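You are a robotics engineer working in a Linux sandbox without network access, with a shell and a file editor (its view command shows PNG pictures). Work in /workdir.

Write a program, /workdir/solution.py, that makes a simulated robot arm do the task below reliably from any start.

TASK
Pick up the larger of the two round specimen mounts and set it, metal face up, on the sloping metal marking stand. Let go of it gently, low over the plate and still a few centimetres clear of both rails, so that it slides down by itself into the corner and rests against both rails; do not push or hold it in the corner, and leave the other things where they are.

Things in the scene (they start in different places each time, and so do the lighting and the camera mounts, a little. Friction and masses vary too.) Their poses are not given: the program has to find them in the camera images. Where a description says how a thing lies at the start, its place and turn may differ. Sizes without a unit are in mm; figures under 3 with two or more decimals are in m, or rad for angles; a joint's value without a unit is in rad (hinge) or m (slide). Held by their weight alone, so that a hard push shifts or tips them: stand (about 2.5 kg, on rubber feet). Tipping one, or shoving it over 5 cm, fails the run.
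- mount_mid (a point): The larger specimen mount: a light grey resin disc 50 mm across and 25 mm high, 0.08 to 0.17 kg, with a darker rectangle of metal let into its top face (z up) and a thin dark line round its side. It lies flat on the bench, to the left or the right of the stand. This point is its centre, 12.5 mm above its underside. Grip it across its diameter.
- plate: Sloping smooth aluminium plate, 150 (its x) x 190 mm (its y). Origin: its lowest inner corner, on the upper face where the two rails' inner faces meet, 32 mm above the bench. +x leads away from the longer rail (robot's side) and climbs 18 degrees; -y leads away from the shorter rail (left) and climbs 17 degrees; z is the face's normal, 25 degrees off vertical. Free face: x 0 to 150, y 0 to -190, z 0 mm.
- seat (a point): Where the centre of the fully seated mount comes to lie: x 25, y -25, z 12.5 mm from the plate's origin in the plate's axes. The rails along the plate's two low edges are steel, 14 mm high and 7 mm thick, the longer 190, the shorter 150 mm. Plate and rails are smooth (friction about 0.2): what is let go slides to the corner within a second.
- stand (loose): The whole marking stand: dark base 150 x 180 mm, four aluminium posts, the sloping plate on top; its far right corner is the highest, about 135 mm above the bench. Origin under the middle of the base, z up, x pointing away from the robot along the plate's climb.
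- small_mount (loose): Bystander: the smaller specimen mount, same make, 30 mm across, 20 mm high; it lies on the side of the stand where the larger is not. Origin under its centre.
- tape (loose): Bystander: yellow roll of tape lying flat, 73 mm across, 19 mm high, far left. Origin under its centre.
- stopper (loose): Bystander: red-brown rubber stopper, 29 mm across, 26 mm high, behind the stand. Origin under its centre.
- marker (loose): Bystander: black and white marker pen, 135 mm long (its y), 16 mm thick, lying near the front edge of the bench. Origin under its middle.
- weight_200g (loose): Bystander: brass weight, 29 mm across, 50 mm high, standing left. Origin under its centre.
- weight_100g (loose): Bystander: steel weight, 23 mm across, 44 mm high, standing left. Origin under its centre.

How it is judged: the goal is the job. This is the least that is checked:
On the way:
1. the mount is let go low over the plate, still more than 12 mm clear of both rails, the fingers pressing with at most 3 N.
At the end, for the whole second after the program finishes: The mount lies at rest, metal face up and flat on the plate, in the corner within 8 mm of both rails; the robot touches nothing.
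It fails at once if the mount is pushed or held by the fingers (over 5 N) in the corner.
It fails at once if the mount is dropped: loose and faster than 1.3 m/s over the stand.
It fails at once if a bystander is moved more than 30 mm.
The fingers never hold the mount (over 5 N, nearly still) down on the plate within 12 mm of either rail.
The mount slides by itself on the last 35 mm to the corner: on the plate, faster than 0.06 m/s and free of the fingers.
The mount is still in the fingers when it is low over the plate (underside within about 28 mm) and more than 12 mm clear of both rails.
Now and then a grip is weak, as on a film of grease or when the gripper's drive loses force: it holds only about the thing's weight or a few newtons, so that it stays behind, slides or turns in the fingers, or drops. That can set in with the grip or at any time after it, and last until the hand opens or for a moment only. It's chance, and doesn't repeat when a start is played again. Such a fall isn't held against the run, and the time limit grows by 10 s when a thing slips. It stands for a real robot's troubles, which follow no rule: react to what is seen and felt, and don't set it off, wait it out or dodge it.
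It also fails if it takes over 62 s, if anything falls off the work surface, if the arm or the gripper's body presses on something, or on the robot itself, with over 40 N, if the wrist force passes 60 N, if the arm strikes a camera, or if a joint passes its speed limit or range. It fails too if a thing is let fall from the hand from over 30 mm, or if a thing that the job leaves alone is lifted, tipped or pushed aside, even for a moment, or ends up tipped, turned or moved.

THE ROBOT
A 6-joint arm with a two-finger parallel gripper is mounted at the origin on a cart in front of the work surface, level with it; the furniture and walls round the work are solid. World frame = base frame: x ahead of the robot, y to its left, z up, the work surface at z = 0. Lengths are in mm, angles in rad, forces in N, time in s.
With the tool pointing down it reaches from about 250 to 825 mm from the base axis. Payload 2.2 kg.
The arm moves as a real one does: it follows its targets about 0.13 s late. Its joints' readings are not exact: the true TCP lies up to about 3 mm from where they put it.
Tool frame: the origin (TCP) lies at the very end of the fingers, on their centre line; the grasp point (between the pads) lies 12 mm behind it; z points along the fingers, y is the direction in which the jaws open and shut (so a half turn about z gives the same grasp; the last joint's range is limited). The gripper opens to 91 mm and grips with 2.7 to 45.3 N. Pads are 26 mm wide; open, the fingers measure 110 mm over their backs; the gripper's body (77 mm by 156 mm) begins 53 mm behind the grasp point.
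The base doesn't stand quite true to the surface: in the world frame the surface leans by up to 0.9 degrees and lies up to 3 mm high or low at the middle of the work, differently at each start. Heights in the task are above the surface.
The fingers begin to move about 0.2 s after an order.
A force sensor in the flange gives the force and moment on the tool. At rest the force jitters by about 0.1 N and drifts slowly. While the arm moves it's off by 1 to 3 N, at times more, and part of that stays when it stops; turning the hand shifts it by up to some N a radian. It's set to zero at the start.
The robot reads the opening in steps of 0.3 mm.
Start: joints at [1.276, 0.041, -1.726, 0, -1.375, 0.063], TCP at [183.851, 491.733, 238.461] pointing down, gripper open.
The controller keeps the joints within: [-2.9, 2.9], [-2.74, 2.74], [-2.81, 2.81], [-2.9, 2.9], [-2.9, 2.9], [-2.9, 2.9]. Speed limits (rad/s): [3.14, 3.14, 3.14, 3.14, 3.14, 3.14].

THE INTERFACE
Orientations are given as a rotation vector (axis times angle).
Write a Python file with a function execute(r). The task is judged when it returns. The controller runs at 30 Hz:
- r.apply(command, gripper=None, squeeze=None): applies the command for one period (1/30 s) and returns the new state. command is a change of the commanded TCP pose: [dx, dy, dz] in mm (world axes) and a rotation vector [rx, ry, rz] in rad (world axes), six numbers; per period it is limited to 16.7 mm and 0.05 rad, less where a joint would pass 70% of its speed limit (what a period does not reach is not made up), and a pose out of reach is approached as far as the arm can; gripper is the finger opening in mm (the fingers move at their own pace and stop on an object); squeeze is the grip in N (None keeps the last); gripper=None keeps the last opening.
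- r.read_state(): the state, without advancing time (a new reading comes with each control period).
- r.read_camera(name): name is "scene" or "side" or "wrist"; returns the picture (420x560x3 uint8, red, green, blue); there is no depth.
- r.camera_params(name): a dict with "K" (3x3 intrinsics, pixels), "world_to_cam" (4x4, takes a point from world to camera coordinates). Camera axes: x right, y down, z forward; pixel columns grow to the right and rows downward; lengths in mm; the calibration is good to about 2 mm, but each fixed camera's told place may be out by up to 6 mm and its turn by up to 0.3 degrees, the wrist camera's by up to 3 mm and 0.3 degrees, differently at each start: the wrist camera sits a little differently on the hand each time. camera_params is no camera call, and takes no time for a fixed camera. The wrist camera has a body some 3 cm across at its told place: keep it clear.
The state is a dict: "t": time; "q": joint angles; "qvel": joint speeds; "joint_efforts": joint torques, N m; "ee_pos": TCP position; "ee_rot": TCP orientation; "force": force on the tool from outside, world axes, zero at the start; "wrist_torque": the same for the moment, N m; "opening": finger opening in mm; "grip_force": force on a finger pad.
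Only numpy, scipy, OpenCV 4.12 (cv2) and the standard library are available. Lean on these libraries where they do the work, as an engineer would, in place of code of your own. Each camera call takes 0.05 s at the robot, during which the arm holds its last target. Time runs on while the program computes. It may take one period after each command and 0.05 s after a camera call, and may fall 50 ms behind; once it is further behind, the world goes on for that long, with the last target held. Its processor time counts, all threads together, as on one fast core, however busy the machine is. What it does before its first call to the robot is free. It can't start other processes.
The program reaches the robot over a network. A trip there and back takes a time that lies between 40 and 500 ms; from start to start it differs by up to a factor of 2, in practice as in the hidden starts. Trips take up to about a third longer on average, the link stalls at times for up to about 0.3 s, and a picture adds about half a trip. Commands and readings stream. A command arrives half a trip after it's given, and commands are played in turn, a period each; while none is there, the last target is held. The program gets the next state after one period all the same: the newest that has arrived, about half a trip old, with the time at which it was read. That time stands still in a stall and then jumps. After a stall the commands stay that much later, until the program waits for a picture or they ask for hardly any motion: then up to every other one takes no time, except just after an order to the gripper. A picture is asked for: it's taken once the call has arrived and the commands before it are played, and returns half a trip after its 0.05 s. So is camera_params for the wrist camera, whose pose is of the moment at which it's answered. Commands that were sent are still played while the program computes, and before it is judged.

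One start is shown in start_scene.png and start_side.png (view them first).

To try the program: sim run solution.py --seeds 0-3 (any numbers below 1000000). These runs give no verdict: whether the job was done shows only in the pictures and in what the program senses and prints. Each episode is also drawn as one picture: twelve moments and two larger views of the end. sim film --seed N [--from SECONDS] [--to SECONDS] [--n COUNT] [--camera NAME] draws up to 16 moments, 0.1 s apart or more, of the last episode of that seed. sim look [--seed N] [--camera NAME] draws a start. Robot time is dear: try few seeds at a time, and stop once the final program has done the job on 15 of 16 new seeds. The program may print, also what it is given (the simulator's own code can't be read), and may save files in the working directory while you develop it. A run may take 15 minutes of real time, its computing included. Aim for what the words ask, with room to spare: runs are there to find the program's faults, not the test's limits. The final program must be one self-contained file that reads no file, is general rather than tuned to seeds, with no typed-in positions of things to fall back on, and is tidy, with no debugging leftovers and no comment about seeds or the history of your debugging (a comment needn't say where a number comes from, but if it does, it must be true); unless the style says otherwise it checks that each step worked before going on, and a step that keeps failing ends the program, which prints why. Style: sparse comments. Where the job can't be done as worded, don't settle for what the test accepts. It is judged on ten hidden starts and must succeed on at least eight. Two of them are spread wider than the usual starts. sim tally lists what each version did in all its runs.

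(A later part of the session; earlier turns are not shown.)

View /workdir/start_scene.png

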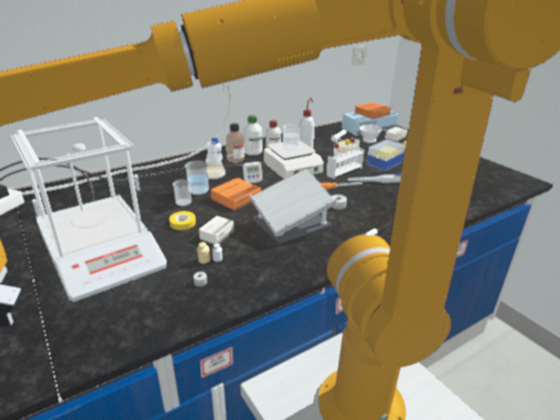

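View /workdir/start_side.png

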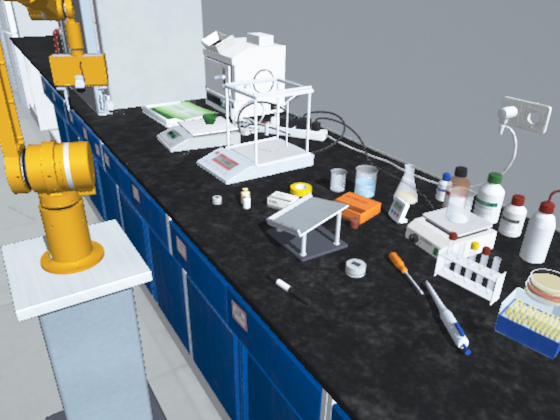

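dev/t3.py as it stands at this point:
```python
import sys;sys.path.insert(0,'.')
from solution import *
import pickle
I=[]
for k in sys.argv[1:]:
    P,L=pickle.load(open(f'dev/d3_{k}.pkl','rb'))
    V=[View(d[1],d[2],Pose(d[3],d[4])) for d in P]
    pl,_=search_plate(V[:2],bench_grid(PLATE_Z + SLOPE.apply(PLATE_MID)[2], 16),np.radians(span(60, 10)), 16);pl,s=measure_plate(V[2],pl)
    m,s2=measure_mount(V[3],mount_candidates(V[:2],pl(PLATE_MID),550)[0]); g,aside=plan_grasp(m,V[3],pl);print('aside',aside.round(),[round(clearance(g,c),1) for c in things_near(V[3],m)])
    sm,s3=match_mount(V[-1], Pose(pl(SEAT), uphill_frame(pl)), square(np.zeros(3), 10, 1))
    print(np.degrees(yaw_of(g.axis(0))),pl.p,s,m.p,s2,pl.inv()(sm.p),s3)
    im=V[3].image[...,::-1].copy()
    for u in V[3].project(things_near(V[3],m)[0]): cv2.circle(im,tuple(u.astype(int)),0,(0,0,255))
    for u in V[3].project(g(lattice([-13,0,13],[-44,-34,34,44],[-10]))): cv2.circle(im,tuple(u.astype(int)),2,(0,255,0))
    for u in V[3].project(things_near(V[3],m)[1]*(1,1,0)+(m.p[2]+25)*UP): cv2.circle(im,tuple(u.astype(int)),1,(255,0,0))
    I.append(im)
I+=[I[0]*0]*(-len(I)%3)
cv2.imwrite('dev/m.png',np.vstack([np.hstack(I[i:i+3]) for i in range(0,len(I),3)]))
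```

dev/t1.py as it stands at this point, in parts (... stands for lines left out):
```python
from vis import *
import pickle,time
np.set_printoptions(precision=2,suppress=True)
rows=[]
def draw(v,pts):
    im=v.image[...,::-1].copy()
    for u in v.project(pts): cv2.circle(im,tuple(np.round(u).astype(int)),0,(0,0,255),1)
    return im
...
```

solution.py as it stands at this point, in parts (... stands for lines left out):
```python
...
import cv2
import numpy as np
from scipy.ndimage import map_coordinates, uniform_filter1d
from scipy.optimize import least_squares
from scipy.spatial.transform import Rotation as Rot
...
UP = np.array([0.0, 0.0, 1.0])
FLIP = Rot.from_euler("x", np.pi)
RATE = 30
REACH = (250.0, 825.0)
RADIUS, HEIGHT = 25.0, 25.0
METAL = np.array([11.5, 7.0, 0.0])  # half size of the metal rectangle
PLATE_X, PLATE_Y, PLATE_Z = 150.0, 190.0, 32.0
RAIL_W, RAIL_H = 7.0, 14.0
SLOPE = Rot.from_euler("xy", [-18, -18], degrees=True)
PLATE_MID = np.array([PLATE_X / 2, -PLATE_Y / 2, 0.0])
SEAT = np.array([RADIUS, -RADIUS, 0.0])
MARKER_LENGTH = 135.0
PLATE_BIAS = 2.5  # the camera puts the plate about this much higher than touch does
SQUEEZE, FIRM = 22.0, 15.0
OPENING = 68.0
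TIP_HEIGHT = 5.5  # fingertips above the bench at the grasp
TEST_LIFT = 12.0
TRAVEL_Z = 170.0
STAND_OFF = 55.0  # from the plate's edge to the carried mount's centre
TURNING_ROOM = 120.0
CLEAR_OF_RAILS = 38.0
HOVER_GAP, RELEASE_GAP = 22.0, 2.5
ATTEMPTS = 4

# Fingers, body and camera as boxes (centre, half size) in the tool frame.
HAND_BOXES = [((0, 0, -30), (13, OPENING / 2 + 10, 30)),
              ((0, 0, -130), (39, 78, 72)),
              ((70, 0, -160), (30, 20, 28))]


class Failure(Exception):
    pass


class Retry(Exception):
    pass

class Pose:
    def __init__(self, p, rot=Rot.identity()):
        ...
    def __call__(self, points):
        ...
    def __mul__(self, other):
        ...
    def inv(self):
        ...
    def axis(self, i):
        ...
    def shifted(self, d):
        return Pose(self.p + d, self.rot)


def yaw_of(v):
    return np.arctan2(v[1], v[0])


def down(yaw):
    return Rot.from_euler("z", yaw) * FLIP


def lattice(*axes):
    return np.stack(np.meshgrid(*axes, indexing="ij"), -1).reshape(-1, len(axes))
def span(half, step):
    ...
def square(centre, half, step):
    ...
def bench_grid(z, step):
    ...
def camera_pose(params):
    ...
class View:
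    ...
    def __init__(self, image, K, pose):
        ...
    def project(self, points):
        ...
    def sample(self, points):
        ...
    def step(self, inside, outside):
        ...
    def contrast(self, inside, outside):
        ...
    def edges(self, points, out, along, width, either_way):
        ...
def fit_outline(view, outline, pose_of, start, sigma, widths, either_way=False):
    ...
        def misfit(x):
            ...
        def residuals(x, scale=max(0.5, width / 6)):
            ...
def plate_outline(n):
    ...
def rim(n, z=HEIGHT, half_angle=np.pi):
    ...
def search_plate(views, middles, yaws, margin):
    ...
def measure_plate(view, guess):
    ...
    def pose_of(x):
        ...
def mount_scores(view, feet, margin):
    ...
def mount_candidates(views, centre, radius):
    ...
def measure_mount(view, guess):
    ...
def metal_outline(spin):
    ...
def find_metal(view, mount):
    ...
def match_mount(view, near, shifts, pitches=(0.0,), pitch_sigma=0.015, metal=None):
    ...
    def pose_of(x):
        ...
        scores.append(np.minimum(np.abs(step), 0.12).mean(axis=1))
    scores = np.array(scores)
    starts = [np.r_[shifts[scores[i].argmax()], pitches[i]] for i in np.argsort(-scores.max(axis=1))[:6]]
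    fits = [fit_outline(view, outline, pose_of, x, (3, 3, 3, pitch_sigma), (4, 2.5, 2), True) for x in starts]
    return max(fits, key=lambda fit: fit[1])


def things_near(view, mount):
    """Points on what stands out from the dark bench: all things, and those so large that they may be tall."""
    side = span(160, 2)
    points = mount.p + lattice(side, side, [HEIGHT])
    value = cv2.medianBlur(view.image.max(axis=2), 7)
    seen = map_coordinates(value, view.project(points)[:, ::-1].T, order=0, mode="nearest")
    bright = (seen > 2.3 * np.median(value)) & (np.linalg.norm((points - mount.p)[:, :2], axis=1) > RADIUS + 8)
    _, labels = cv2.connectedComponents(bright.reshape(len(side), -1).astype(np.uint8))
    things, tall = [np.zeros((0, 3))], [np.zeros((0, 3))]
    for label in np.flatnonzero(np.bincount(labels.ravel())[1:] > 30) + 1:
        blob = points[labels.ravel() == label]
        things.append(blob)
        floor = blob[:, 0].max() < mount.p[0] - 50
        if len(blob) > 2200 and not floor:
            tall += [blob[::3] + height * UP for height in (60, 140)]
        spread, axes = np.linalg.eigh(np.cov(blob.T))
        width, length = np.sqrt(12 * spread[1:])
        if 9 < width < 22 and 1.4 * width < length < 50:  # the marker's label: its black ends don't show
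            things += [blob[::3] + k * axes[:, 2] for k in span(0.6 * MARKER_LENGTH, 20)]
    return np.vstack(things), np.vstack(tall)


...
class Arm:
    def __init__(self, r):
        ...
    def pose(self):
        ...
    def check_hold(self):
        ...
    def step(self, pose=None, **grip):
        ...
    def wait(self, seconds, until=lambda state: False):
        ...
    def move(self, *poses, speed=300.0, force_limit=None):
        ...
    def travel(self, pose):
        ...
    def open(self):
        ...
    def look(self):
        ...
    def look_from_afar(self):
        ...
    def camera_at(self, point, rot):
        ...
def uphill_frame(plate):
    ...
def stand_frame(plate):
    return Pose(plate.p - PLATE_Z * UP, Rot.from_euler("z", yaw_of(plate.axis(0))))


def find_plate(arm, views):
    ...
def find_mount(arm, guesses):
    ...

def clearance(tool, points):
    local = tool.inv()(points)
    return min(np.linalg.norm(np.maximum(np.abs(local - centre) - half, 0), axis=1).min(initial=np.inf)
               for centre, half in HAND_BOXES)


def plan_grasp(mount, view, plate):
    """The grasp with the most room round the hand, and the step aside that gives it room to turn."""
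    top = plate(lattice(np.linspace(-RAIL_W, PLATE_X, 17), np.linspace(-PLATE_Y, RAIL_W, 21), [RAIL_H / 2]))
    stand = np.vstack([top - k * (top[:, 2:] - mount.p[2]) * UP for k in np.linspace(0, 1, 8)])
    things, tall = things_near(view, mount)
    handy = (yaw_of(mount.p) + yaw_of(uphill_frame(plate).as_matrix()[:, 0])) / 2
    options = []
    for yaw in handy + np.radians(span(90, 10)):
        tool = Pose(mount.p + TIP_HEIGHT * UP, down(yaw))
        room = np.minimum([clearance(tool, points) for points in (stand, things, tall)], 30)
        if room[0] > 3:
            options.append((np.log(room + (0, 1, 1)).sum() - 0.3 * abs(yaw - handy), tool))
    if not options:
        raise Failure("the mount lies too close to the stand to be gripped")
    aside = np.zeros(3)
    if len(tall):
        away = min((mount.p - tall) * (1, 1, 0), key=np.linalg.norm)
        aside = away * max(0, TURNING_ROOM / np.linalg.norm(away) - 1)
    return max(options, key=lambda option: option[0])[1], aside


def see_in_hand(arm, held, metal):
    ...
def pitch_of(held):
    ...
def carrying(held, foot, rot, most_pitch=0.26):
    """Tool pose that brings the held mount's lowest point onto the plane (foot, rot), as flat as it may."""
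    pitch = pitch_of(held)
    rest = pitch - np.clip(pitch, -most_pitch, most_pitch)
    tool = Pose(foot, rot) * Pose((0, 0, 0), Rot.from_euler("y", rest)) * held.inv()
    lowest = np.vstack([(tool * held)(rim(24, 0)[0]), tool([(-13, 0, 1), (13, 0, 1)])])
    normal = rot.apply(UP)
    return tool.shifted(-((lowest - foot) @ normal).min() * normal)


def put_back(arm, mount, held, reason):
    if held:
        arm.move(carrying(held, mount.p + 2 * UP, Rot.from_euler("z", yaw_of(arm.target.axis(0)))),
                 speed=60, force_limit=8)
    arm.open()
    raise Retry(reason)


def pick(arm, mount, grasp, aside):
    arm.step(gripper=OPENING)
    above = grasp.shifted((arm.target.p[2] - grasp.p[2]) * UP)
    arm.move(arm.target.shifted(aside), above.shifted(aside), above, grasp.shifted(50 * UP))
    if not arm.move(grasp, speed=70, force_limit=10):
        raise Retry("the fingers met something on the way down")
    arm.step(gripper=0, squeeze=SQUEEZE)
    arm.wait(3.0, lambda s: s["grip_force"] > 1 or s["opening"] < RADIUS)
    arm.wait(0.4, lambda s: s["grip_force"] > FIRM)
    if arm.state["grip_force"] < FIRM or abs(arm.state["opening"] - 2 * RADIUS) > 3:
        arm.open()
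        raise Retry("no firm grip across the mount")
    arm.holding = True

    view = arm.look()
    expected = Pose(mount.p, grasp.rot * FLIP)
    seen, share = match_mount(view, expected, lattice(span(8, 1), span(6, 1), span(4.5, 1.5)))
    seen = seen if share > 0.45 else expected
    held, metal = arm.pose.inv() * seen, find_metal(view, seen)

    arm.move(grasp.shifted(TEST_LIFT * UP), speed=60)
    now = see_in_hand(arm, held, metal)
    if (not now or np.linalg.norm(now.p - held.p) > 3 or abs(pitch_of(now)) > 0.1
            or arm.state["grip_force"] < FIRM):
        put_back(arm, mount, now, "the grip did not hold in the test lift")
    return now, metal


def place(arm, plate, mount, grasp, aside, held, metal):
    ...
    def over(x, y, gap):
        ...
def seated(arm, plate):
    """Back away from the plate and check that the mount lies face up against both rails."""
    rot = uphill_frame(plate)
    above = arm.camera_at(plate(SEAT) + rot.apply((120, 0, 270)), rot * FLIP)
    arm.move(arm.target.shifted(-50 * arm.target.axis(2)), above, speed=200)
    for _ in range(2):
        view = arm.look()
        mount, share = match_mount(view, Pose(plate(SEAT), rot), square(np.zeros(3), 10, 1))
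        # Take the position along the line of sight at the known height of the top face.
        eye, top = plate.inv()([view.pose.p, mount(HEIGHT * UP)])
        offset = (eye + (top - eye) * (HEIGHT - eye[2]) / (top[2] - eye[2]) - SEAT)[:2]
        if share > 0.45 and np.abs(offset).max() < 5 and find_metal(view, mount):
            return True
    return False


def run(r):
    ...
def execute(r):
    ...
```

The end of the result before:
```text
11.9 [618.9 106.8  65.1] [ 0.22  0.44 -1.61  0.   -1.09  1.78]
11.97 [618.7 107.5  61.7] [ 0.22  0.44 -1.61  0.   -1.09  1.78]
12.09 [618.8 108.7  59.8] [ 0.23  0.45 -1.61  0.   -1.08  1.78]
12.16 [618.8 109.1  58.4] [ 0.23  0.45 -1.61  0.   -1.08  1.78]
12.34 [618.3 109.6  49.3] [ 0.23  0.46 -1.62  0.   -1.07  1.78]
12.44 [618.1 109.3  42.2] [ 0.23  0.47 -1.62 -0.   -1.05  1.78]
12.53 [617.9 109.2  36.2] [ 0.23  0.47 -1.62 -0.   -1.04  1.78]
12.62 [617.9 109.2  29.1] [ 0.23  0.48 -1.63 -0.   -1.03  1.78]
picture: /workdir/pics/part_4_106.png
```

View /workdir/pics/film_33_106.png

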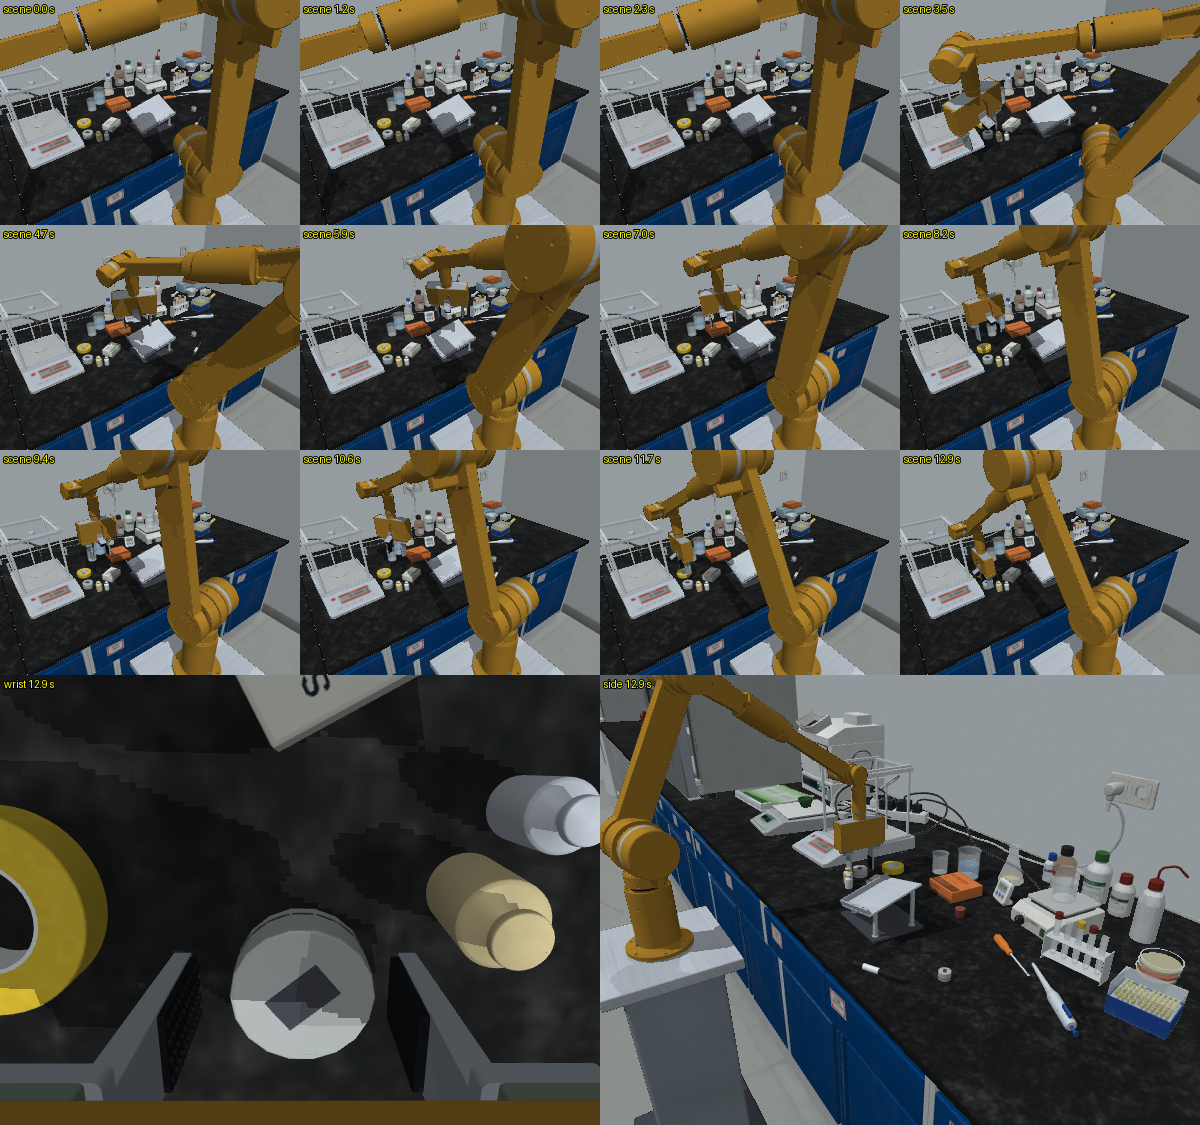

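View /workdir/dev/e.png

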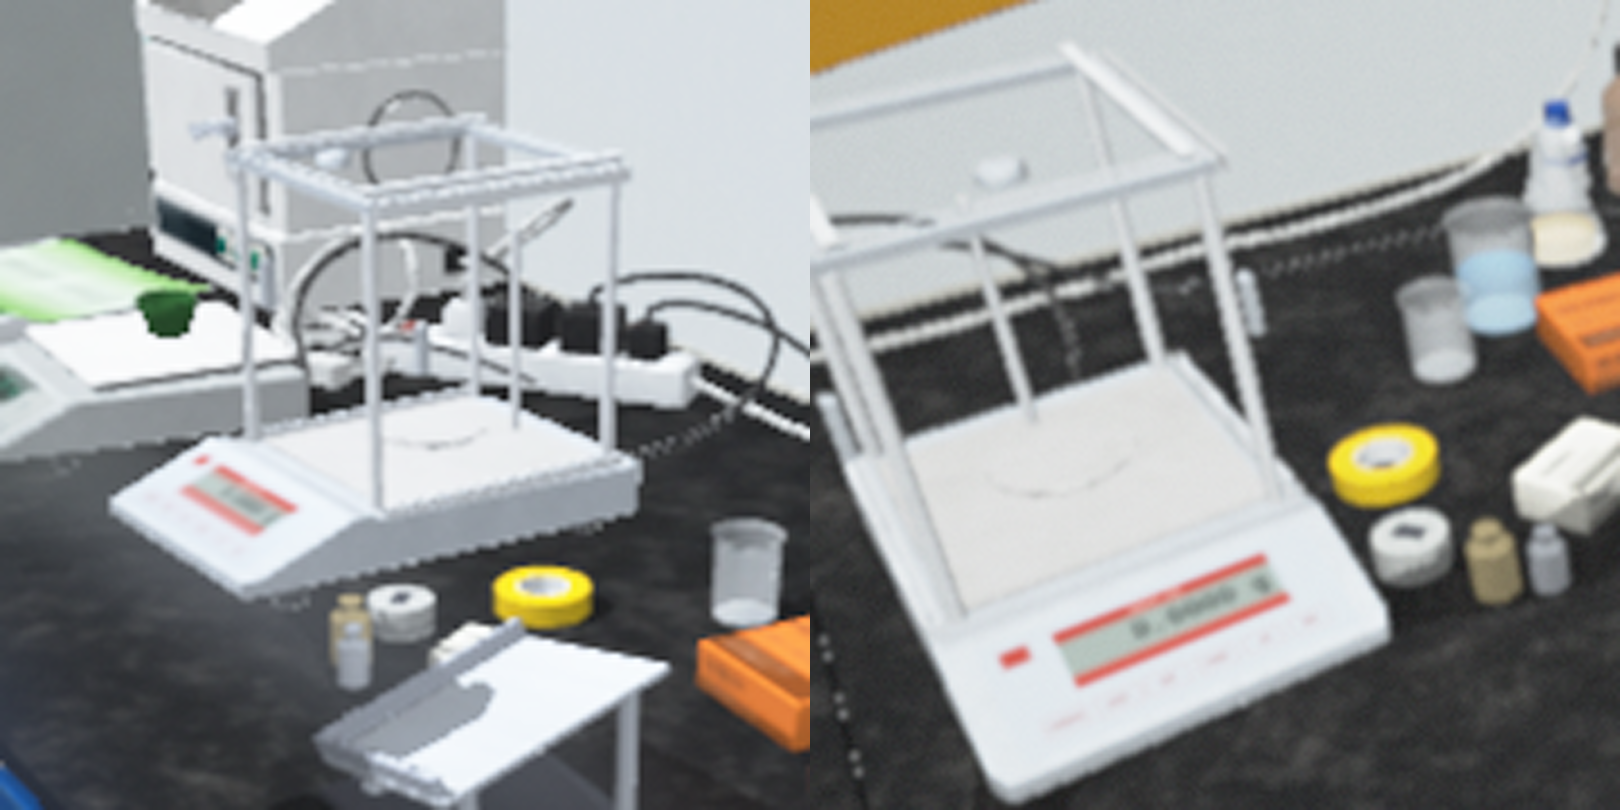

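```bash
cd /workdir; python3 - <<'E'
s=open('solution.py').read()
def rep(a,b):
    global s
    assert s.count(a)==1,a
    s=s.replace(a,b)
def between(a,b,new):
    global s
    i,j=s.index(a),s.index(b); s=s[:i]+new+s[j:]
rep("              ((70, 0, -160), (30, 20, 28))]\n","              ((70, 0, -160), (30, 20, 28))]\nWRIST, WRIST_RADIUS = (0, 0, -300), 95.0\nGRASP_DEPTH, PAD_HALF_WIDTH = 12.0, 13.0\n")
between("def things_near","        spread, axes =",'''def things_near(view, mount, stand):
    """Points on what stands out from the dark bench: all things, and those so large that they may be tall."""
    value = cv2.medianBlur(view.image.max(axis=2), 7)
    bright = (value > 2.3 * np.median(value)).astype(np.uint8)
    hull = cv2.convexHull(np.clip(view.project(stand), -5000, 5000).astype(np.int32))
    cv2.fillConvexPoly(bright, hull, 0)
    cv2.polylines(bright, [hull], True, 0, 15)
    side = span(200, 2)
    points = mount.p + lattice(side, side, [HEIGHT])
    bright = map_coordinates(bright, view.project(points)[:, ::-1].T, order=0)
    bright[np.linalg.norm((points - mount.p)[:, :2], axis=1) < RADIUS + 8] = 0
    _, labels = cv2.connectedComponents(bright.reshape(len(side), -1))
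    things, tall = [np.zeros((0, 3))], [np.zeros((0, 3))]
    for label in np.flatnonzero(np.bincount(labels.ravel())[1:] > 30) + 1:
        blob = points[labels.ravel() == label]
        things.append(blob[::1 + len(blob) // 1500])
        floor = blob[:, 0].max() < mount.p[0] - 50
        if len(blob) > 2400 and not floor:  # it may also go on beyond the picture's far edge
            tall += [blob[::5] + (ahead, 0, height) for ahead in (0, 60) for height in (60, 140)]
''')
between("def plan_grasp","    aside = np.zeros(3)",'''def grasp_pose(mount, yaw, lean):
    """Across the diameter, the hand leaning about the jaws' axis towards its camera."""
    centre = mount.p + (TIP_HEIGHT + GRASP_DEPTH + PAD_HALF_WIDTH * np.sin(lean)) * UP
    return Pose(centre, down(yaw) * Rot.from_euler("y", -lean)) * Pose((0, 0, GRASP_DEPTH))


def plan_grasp(mount, view, plate):
    """The grasp with the most room round hand and wrist, and the step aside that gives room to turn."""
    top = plate(lattice(np.linspace(-RAIL_W, PLATE_X, 17), np.linspace(-PLATE_Y, RAIL_W, 21), [RAIL_H / 2]))
    stand = np.vstack([top - k * (top[:, 2:] - mount.p[2]) * UP for k in np.linspace(0, 1, 8)])
    things, tall = things_near(view, mount, stand)
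    handy = (yaw_of(mount.p) + yaw_of(uphill_frame(plate).as_matrix()[:, 0])) / 2
    options = []
    for turn, lean in lattice(np.radians(span(90, 10)), (0, 0.11, 0.22) if len(tall) else [0]):
        tool = grasp_pose(mount, handy + turn, lean)
        wrist = np.linalg.norm((tall - tool(WRIST))[:, :2], axis=1).min(initial=np.inf) - WRIST_RADIUS
        room = np.clip([clearance(tool, points) for points in (stand, things, tall)] + [wrist], 0, 30)
        if room[0] > 3:
            options.append((np.log(room + (0, 1, 1, 1)).sum() - 0.3 * abs(turn) - 2 * lean, tool))
    if not options:
        raise Failure("the mount lies too close to the stand to be gripped")
''')
rep("tool([(-13, 0, 1), (13, 0, 1)])","tool([(-PAD_HALF_WIDTH, 0, 1), (PAD_HALF_WIDTH, 0, 1)])")
rep("Pose(mount.p, grasp.rot * FLIP)","Pose(mount.p, heading(grasp))")
rep('''        arm.move(carrying(held, mount.p + 2 * UP, Rot.from_euler("z", yaw_of(arm.target.axis(0)))),
                 speed=60, force_limit=8)''','''        arm.move(carrying(held, mount.p + 2 * UP, heading(arm.target)), speed=60, force_limit=8)''')
rep('Rot.from_euler("z", yaw_of(plate.axis(0))))','heading(plate))')
rep("def down(yaw):",'''def heading(pose):
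    return Rot.from_euler("z", yaw_of(pose.axis(0)))


def down(yaw):''')
rep("abs(pitch_of(now)) > 0.1","abs(pitch_of(now) - pitch_of(held)) > 0.1")
open('solution.py','w').write(s)
t=open('dev/t3.py').read().replace("things_near(V[3],m)","TN").replace("    m,s2=","    top = pl(lattice(np.linspace(-RAIL_W, PLATE_X, 17), np.linspace(-PLATE_Y, RAIL_W, 21), [RAIL_H / 2]));st=np.vstack([top,top*(1,1,0)])\n    m,s2=").replace("g,aside=plan_grasp(m,V[3],pl);","t=time.process_time();g,aside=plan_grasp(m,V[3],pl);t=time.process_time()-t;TN=things_near(V[3],m,st);print(round(t,2),(g(WRIST)-m.p).round(),(g.p-m.p).round(1),end=' ');").replace("import pickle","import pickle,time");open('dev/t3.py','w').write(t)
E
python3 dev/t3.py 35564 0 1 2 4 85544 87505 51567 3 | cut -c1-110
```

View /workdir/dev/m.png

```text
0.2 [  1. -63. 301.] [-0.1  2.6  8.6] aside [ 15. -65.  -0.] [np.float64(11.3), np.float64(26.1)]
-88.79486481259997 [451.88566033 -99.54950798  35.93116158] 0.9833333333333333 [617.84307867 108.69337907   2.
0.07 [  0.   0. 306.] [0.  0.  5.5] aside [0. 0. 0.] [np.float64(31.0), np.float64(inf)]
-97.61646486374431 [ 460.86453905 -161.93174493   34.95583882] 1.0 [ 413.93302092 -472.34331404    0.8444364 ]
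0.08 [  0.  -0. 306.] [0.  0.  5.5] aside [0. 0. 0.] [np.float64(29.5), np.float64(inf)]
-142.30994452412904 [ 558.83798239 -113.59941186   32.91644259] 1.0 [ 428.23218627 -349.91422944   -4.41143217
0.07 [  0.   0. 306.] [0.  0.  5.5] aside [0. 0. 0.] [np.float64(34.2), np.float64(inf)]
-1.446387095281244 [437.31068607 -84.85581734  36.60189283] 1.0 [ 430.4003941  -417.73766249   -1.78195687] 1.
0.08 [  0.   0. 306.] [0.  0.  5.5] aside [0. 0. 0.] [np.float64(23.0), np.float64(inf)]
-61.35253222367786 [ 396.85697283 -148.75084549   32.20234516] 0.9833333333333333 [ 489.9790533  -417.93424627
0.08 [  0.   0. 306.] [0.  0.  5.5] aside [0. 0. 0.] [np.float64(29.3), np.float64(inf)]
-23.258700324140165 [ 545.66365225 -138.57060783   38.32805659] 1.0 [558.87416371  60.87637865   4.14672001] 1
0.07 [  0.   0. 306.] [0.  0.  5.5] aside [0. 0. 0.] [np.float64(89.1), np.float64(inf)]
-85.85560834124064 [553.64636393 -93.48064798  35.85895079] 1.0 [ 564.82073145 -372.26148481   -2.24141685] 1.
0.08 [  0.   0. 306.] [ 0.  -0.   5.5] aside [0. 0. 0.] [np.float64(57.8), np.float64(inf)]
-32.73656258043948 [ 617.61507585 -177.9923843    33.58554042] 0.975 [427.92930017  11.32892119   1.62943215] 
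0.08 [  0.   0. 306.] [0.  0.  5.5] aside [0. 0. 0.] [np.float64(98.1), np.float64(inf)]
-9.161590520875796 [ 413.97773259 -212.57840717   35.29660079] 1.0 [ 4.49992542e+02  1.33404035e+02 -4.1163510
```

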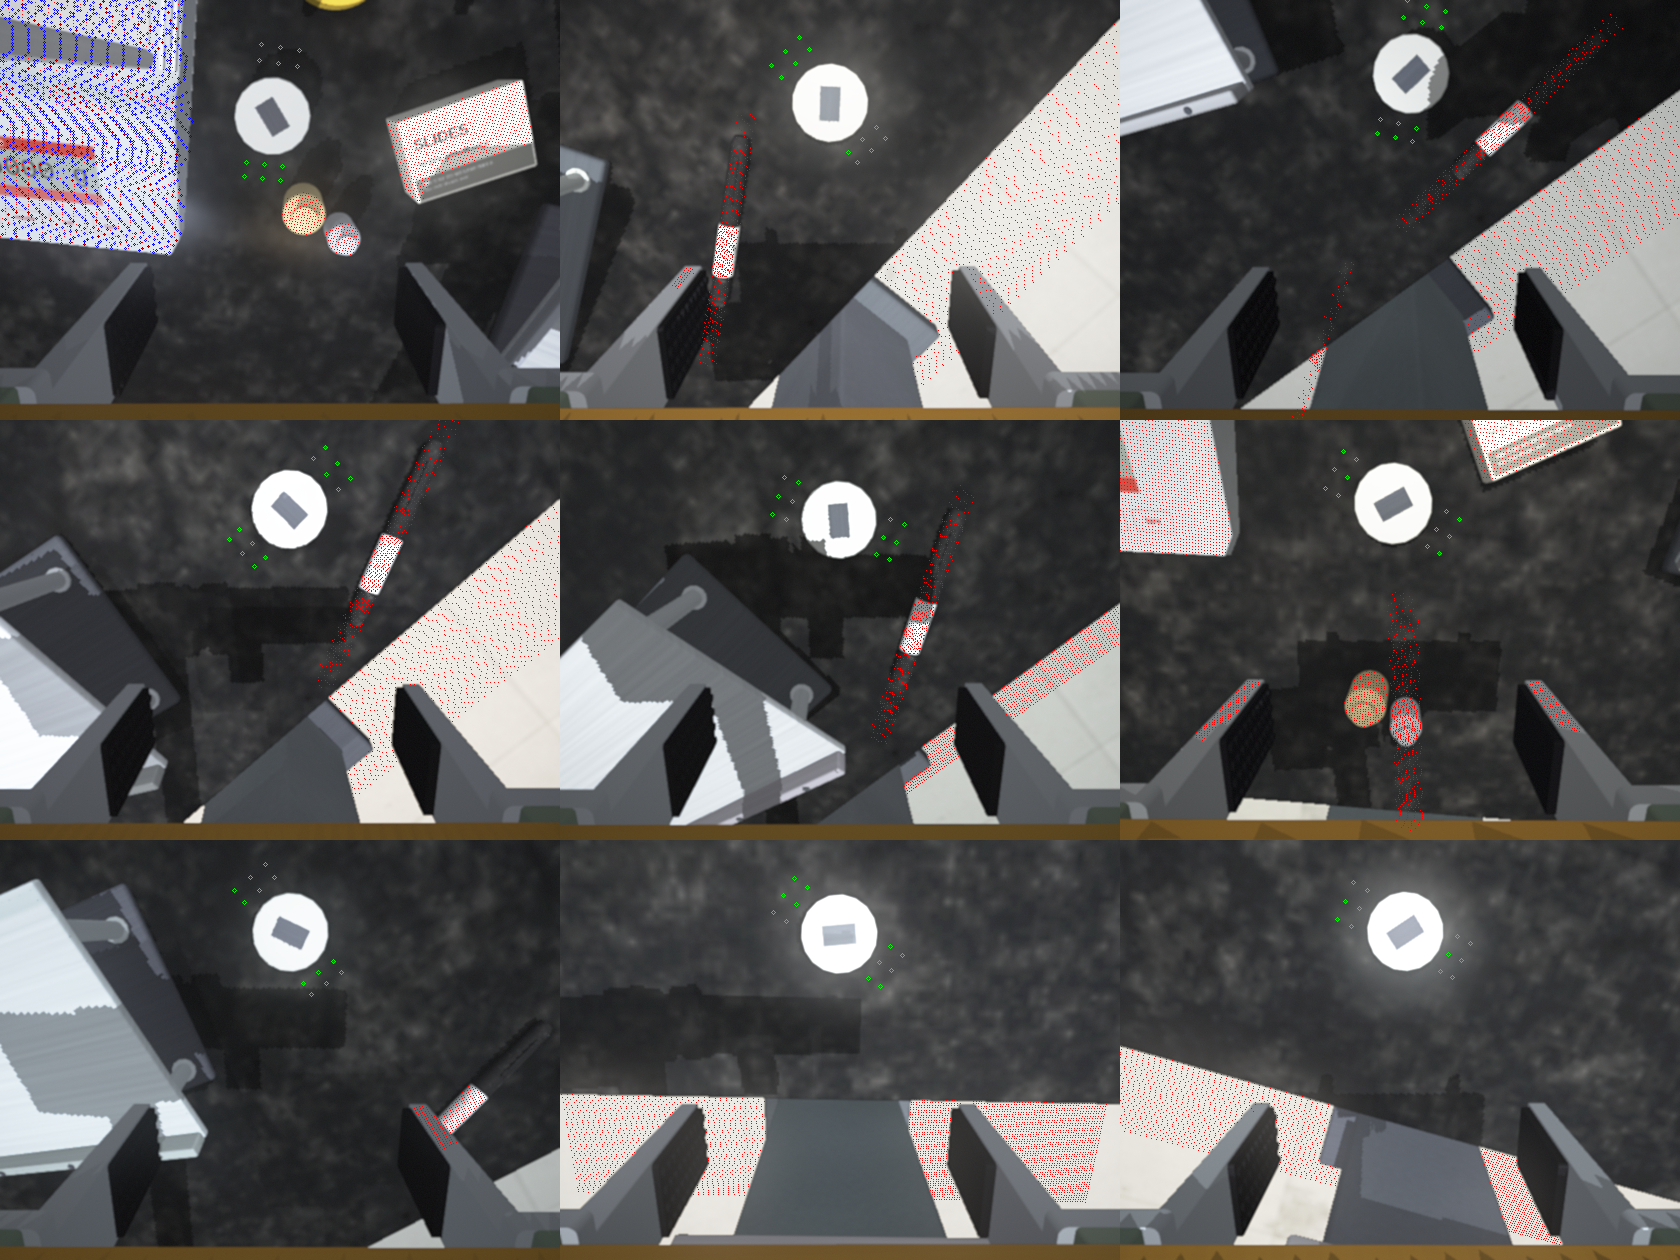

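```bash
cd /workdir; sed -i 's/floor = blob\[:, 0\].max() < mount.p\[0\] - 50/floor = blob[:, 0].mean() < mount.p[0] - 80/; s/if 9 < width < 22 and/if 9 < width < 20.5 and/' solution.py; python3 dev/t3.py 0 1 2 4 | grep aside; cat solution.py dev/hook.py > dev/p3.py; sim run dev/p3.py --seeds 106; sim film --seed 106 --from 11 --to 20 --n 12 --camera wrist;  sim film --seed 106 --from 11 --to 20 --n 12 --camera side
```

```text
0.08 [  0.   0. 306.] [0.  0.  5.5] aside [0. 0. 0.] [np.float64(31.0), np.float64(inf)]
0.08 [  0.  -0. 306.] [0.  0.  5.5] aside [0. 0. 0.] [np.float64(29.5), np.float64(inf)]
0.08 [  0.   0. 306.] [0.  0.  5.5] aside [0. 0. 0.] [np.float64(34.2), np.float64(inf)]
0.07 [  0.   0. 306.] [0.  0.  5.5] aside [0. 0. 0.] [np.float64(23.0), np.float64(inf)]
seed 106: ran (25.94 s, 0.46 s of it while the program computed)
  peaks (forces smoothed over 0.04 s; joint_speed as a share of its limit): {'wrist_N': 1.48, 'joint_speed': 0.26}
  printed:
      4.8 measure_plate (array([451.9, -99.5,  35.9]), -2, 0.98)
      7.6 measure_mount (array([617.8, 108.7,   2.2]), 1.0, array([630., 105.,   0.]), True)
      7.6 plan_grasp (-89, array([  7.8, -67.2,  -0. ]))
      13.8 match_mount (array([-1.1, -0.3, -0.7]), 0.5, 0.95, 1547)
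      15.4 match_mount (array([ 0.1, -0. ,  0.2]), -0.2, 0.95, 1)
      19.1 match_mount (array([0.3, 0. , 0.4]), -0.5, 0.6, 1)
      19.1 match_mount (array([0.5, 0.1, 0.3]), -1.3, 0.67, 425)
      23.7 match_mount (array([-6.6, -1.9, -3.9]), 0.4, 0.73, 441)
    done: the mount rests face up in the corner
      q [-0.2 -0.6 -2.3 -0.3 -1.4  0. ] [ 1.3  0.5 -1.5  0.3 -0.9  1.6]
      log 1801
seed 106 drawn, picture: /workdir/pics/film_34_106.png
1 run
picture: /workdir/pics/part_5_106.png
picture: /workdir/pics/part_6_106.png
```

View /workdir/pics/part_5_106.png

View /workdir/pics/part_6_106.png

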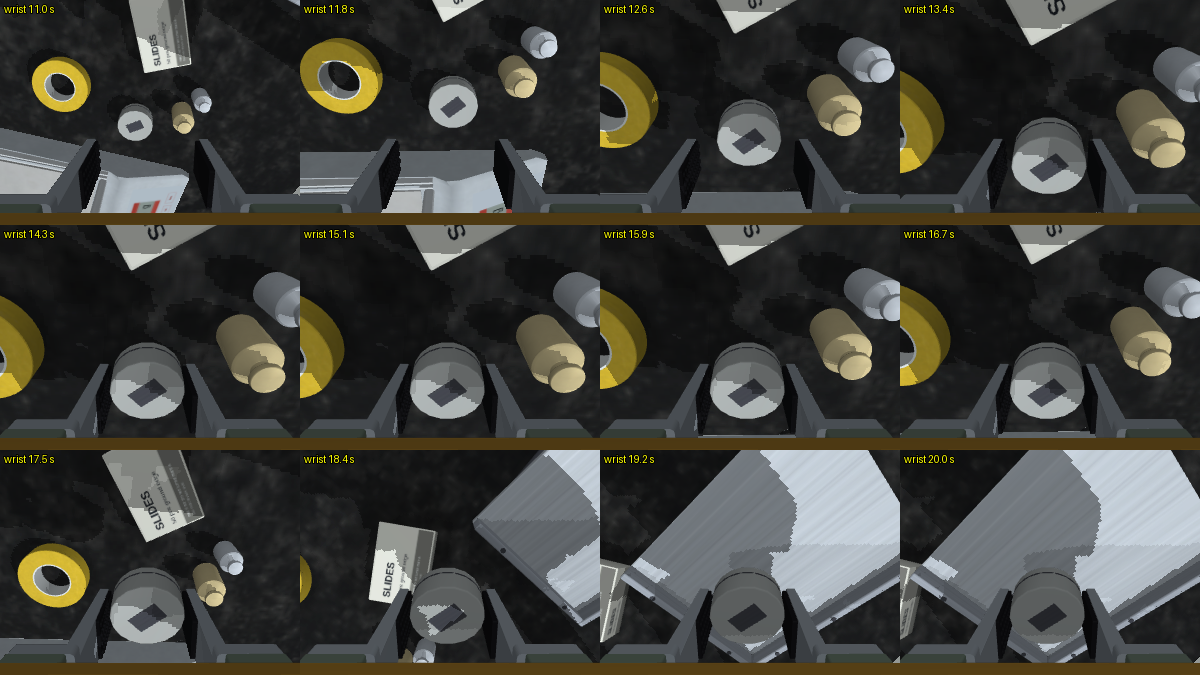

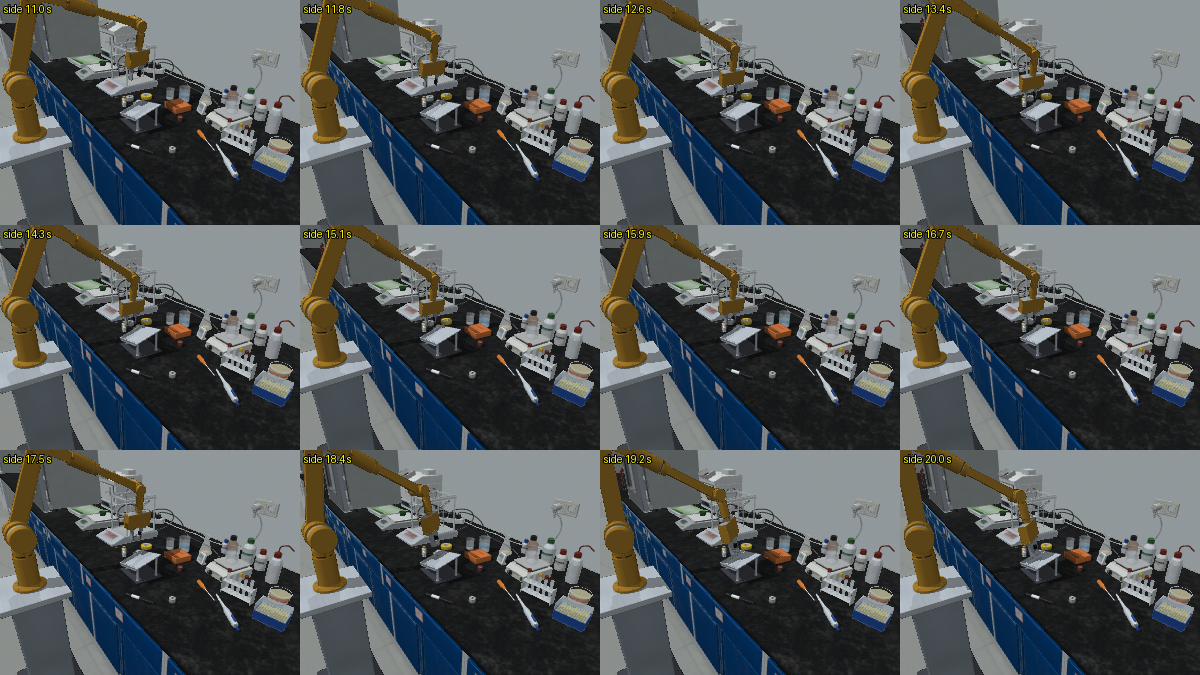

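```bash
cd /workdir; python3 - <<'E'
s=open('solution.py').read()
a="offset = (eye + (top - eye) * (HEIGHT - eye[2]) / (top[2] - eye[2]) - SEAT)[:2]"
assert a in s
s=s.replace(a,"gaps = (eye + (top - eye) * (HEIGHT - eye[2]) / (top[2] - eye[2]) - SEAT)[:2] * (1, -1)").replace("np.abs(offset).max() < 5","-8 < gaps.min() and gaps.max() < 4.5")
open('solution.py','w').write(s)
E
sim run solution.py --seeds 200-207 | grep -v drawn
```

```text
seed 200: ran (21.99 s, 0.22 s of it while the program computed)
  peaks (forces smoothed over 0.04 s; joint_speed as a share of its limit): {'wrist_N': 1.71, 'joint_speed': 0.27}
  printed:
    done: the mount rests face up in the corner
seed 201: ran (23.23 s, 0.27 s of it while the program computed)
  peaks (forces smoothed over 0.04 s; joint_speed as a share of its limit): {'wrist_N': 1.94, 'joint_speed': 0.4}
  printed:
    done: the mount rests face up in the corner
seed 202: ran (21.36 s, 0.28 s of it while the program computed)
  peaks (forces smoothed over 0.04 s; joint_speed as a share of its limit): {'wrist_N': 1.98, 'joint_speed': 0.31}
  printed:
    done: the mount rests face up in the corner
seed 203: ran (24.26 s, 0.43 s of it while the program computed)
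  peaks (forces smoothed over 0.04 s; joint_speed as a share of its limit): {'wrist_N': 1.82, 'joint_speed': 0.26}
  printed:
    done: the mount rests face up in the corner
seed 204: ran (22.77 s, 0.19 s of it while the program computed)
  peaks (forces smoothed over 0.04 s; joint_speed as a share of its limit): {'wrist_N': 2.16, 'joint_speed': 0.28}
  printed:
    done: the mount rests face up in the corner
seed 205: ran (23.47 s, 0.18 s of it while the program computed)
  peaks (forces smoothed over 0.04 s; joint_speed as a share of its limit): {'wrist_N': 3.27, 'joint_speed': 0.34}
  printed:
    done: the mount rests face up in the corner
seed 206: ran (24.67 s, 0.36 s of it while the program computed)
  peaks (forces smoothed over 0.04 s; joint_speed as a share of its limit): {'wrist_N': 2.12, 'joint_speed': 0.49}
  printed:
    done: the mount rests face up in the corner
seed 207: ran (21.22 s, 0.39 s of it while the program computed)
  peaks (forces smoothed over 0.04 s; joint_speed as a share of its limit): {'wrist_N': 1.83, 'joint_speed': 0.35}
  printed:
    done: the mount rests face up in the corner
8 run
```

```bash
cd /workdir; sim run solution.py --seeds 208-215 | grep -v drawn; python3 - <<'E'
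import cv2,glob,numpy as np
I=[cv2.resize(cv2.imread(glob.glob(f'pics/film_*_{k}.png')[0])[675:],None,fx=.5,fy=.5,interpolation=cv2.INTER_AREA) for k in range(200,216)]
I+=[I[0]*0]*2
cv2.imwrite('dev/e.png',np.vstack([np.hstack(I[i:i+3]) for i in range(0,18,3)]))
E
sim tally
```

View /workdir/dev/e.png

```text
seed 208: ran (21.25 s, 0.22 s of it while the program computed)
  peaks (forces smoothed over 0.04 s; joint_speed as a share of its limit): {'wrist_N': 2.24, 'joint_speed': 0.35}
  printed:
    done: the mount rests face up in the corner
seed 209: ran (24.21 s, 0.18 s of it while the program computed)
  peaks (forces smoothed over 0.04 s; joint_speed as a share of its limit): {'wrist_N': 2.78, 'joint_speed': 0.52}
  printed:
    done: the mount rests face up in the corner
seed 210: ran (21.63 s, 0.2 s of it while the program computed)
  peaks (forces smoothed over 0.04 s; joint_speed as a share of its limit): {'wrist_N': 2.3, 'joint_speed': 0.34}
  printed:
    done: the mount rests face up in the corner
seed 211: ran (23.43 s, 0.42 s of it while the program computed)
  peaks (forces smoothed over 0.04 s; joint_speed as a share of its limit): {'wrist_N': 1.78, 'joint_speed': 0.32}
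  printed:
    done: the mount rests face up in the corner
seed 212: ran (34.74 s, 0.45 s of it while the program computed)
  peaks (forces smoothed over 0.04 s; joint_speed as a share of its limit): {'wrist_N': 1.6, 'joint_speed': 0.4}
  printed:
    attempt 1: the grip did not hold in the test lift
    done: the mount rests face up in the corner
seed 213: ran (25.12 s, 0.17 s of it while the program computed)
  peaks (forces smoothed over 0.04 s; joint_speed as a share of its limit): {'wrist_N': 1.64, 'joint_speed': 0.32}
  printed:
    done: the mount rests face up in the corner
seed 214: ran (22.68 s, 0.19 s of it while the program computed)
  peaks (forces smoothed over 0.04 s; joint_speed as a share of its limit): {'wrist_N': 1.91, 'joint_speed': 0.47}
  printed:
    done: the mount rests face up in the corner
seed 215: ran (20.77 s, 0.25 s of it while the program computed)
  peaks (forces smoothed over 0.04 s; joint_speed as a share of its limit): {'wrist_N': 1.72, 'joint_speed': 0.29}
  printed:
    done: the mount rests face up in the corner
8 run
versions 1-2: 4 runs
version 3, dev/p2.py: 2 runs, on seeds 0,6; peak wrist force 2 N, highest fall 2 mm, largest shift of a thing to be left alone 0 mm
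version 4, dev/p3.py: 3 runs, on seeds 1-2,7; peak wrist force 5 N, highest fall 3 mm, largest shift of a thing to be left alone 0 mm
version 5, dev/p4.py: 3 runs, on seeds 3-4,9; peak wrist force 21 N, highest fall 3 mm, largest shift of a thing to be left alone 0 mm
version 6, dev/p3.py: 8 runs, on seeds 10-17; peak wrist force 6 N, highest fall 2 mm, largest shift of a thing to be left alone 0 mm
version 7, dev/p5.py: 1 runs, on seeds 20; peak wrist force 2 N, highest fall 2 mm, largest shift of a thing to be left alone 0 mm
version 8, dev/p5.py: 1 runs, on seeds 12; peak wrist force 2 N, highest fall 102 mm, largest shift of a thing to be left alone 0 mm
version 9, dev/p5.py: 1 runs, on seeds 11; peak wrist force 6 N, highest fall 56 mm, largest shift of a thing to be left alone 0 mm
version 10, dev/p5.py: 1 runs, on seeds 13; peak wrist force 2 N, highest fall 2 mm, largest shift of a thing to be left alone 0 mm
version 11, solution.py: 8 runs, on seeds 100-107; peak wrist force 43 N, highest fall 2 mm, largest shift of a thing to be left alone 0 mm
version 12, dev/p3.py: 1 runs, on seeds 106; peak wrist force 1 N, highest fall 0 mm, largest shift of a thing to be left alone 0 mm
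version 13, dev/p3.py: 1 runs, on seeds 106; peak wrist force 2 N, highest fall 2 mm, largest shift of a thing to be left alone 0 mm
version 14, solution.py as it stands: 16 runs, on seeds 200-215; peak wrist force 3 N, highest fall 2 mm, largest shift of a thing to be left alone 0 mm
```

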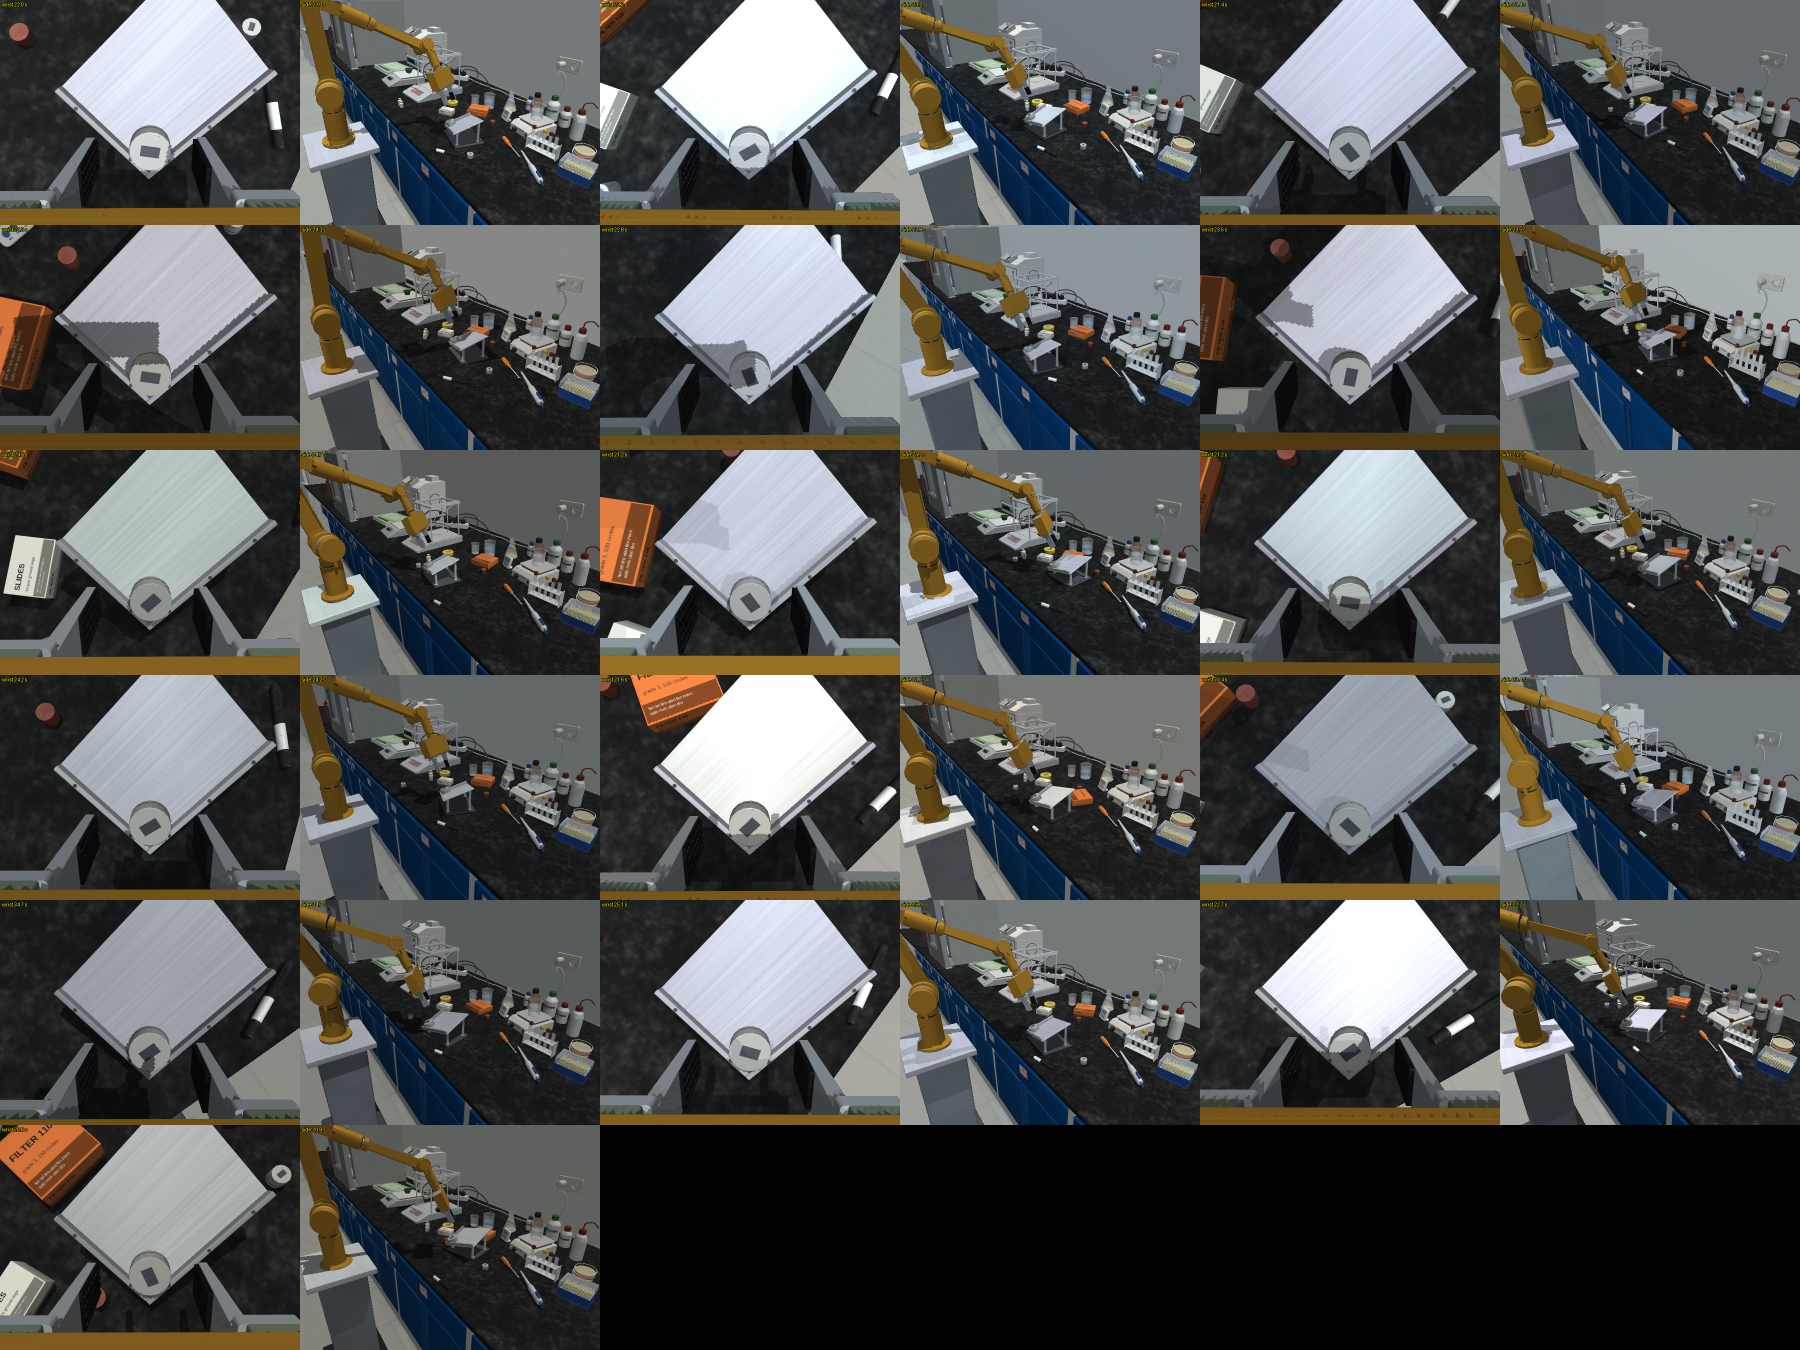

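```bash
cd /workdir; sim film --seed 212 --from 11.5 --to 16 --n 12 --camera wrist; grep -n '#' solution.py; grep -nE 'open\(|pickle|seed' solution.py; wc -l solution.py; awk 'length>120' solution.py
```

View /workdir/pics/part_7_212.png

```text
picture: /workdir/pics/part_7_212.png
16:METAL = np.array([11.5, 7.0, 0.0])  # half size of the metal rectangle
23:PLATE_BIAS = 2.5  # the camera puts the plate about this much higher than touch does
27:TIP_HEIGHT = 5.5  # fingertips above the bench at the grasp
30:STAND_OFF = 55.0  # from the plate's edge to the carried mount's centre
36:# Fingers, body and camera as boxes (centre, half size) in the tool frame.
101:# ---------------------------------------------------------------- vision
113:        self.grey = image.min(axis=2).astype(np.float32)  # coloured things come out dark
165:            e = misfit(x)  # robust for the edges, quadratic for the prior
255:    # The top rim, and the part of the bottom rim that faces the wrist camera.
293:        if len(blob) > 2400 and not floor:  # it may also go on beyond the picture's far edge
297:        if 9 < width < 20.5 and 1.4 * width < length < 50:  # the marker's label: its black ends don't show
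302:# ---------------------------------------------------------------- motion
382:# ---------------------------------------------------------------- the job
403:            # From over the high end the plate's side faces are hidden, so its outline is exact.
528:    x, y, _ = SEAT + slope * CLEAR_OF_RAILS / np.abs(slope[:2]).min()  # straight uphill of the seat
533:    # Come in low from the side, over the short rail or over the free right edge.
562:        # Take the position along the line of sight at the known height of the top face.
355:    def open(self):
493:    arm.open()
507:        arm.open()
550:    arm.open()
588:            arm.open()
606 solution.py
```

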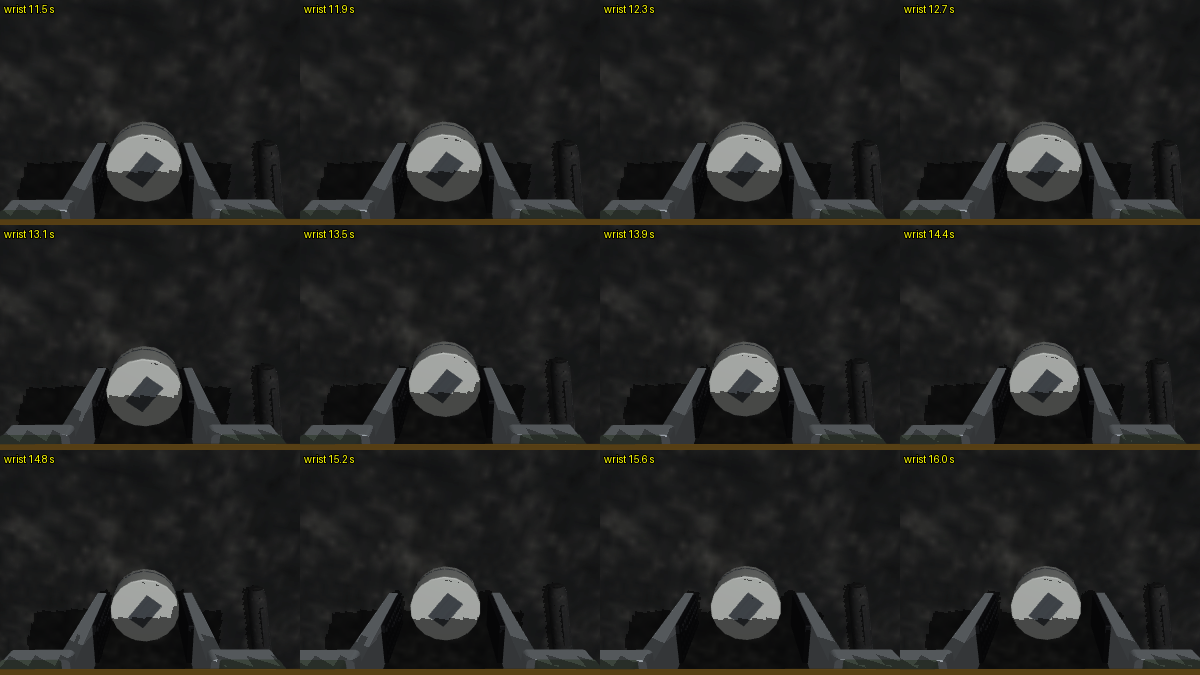

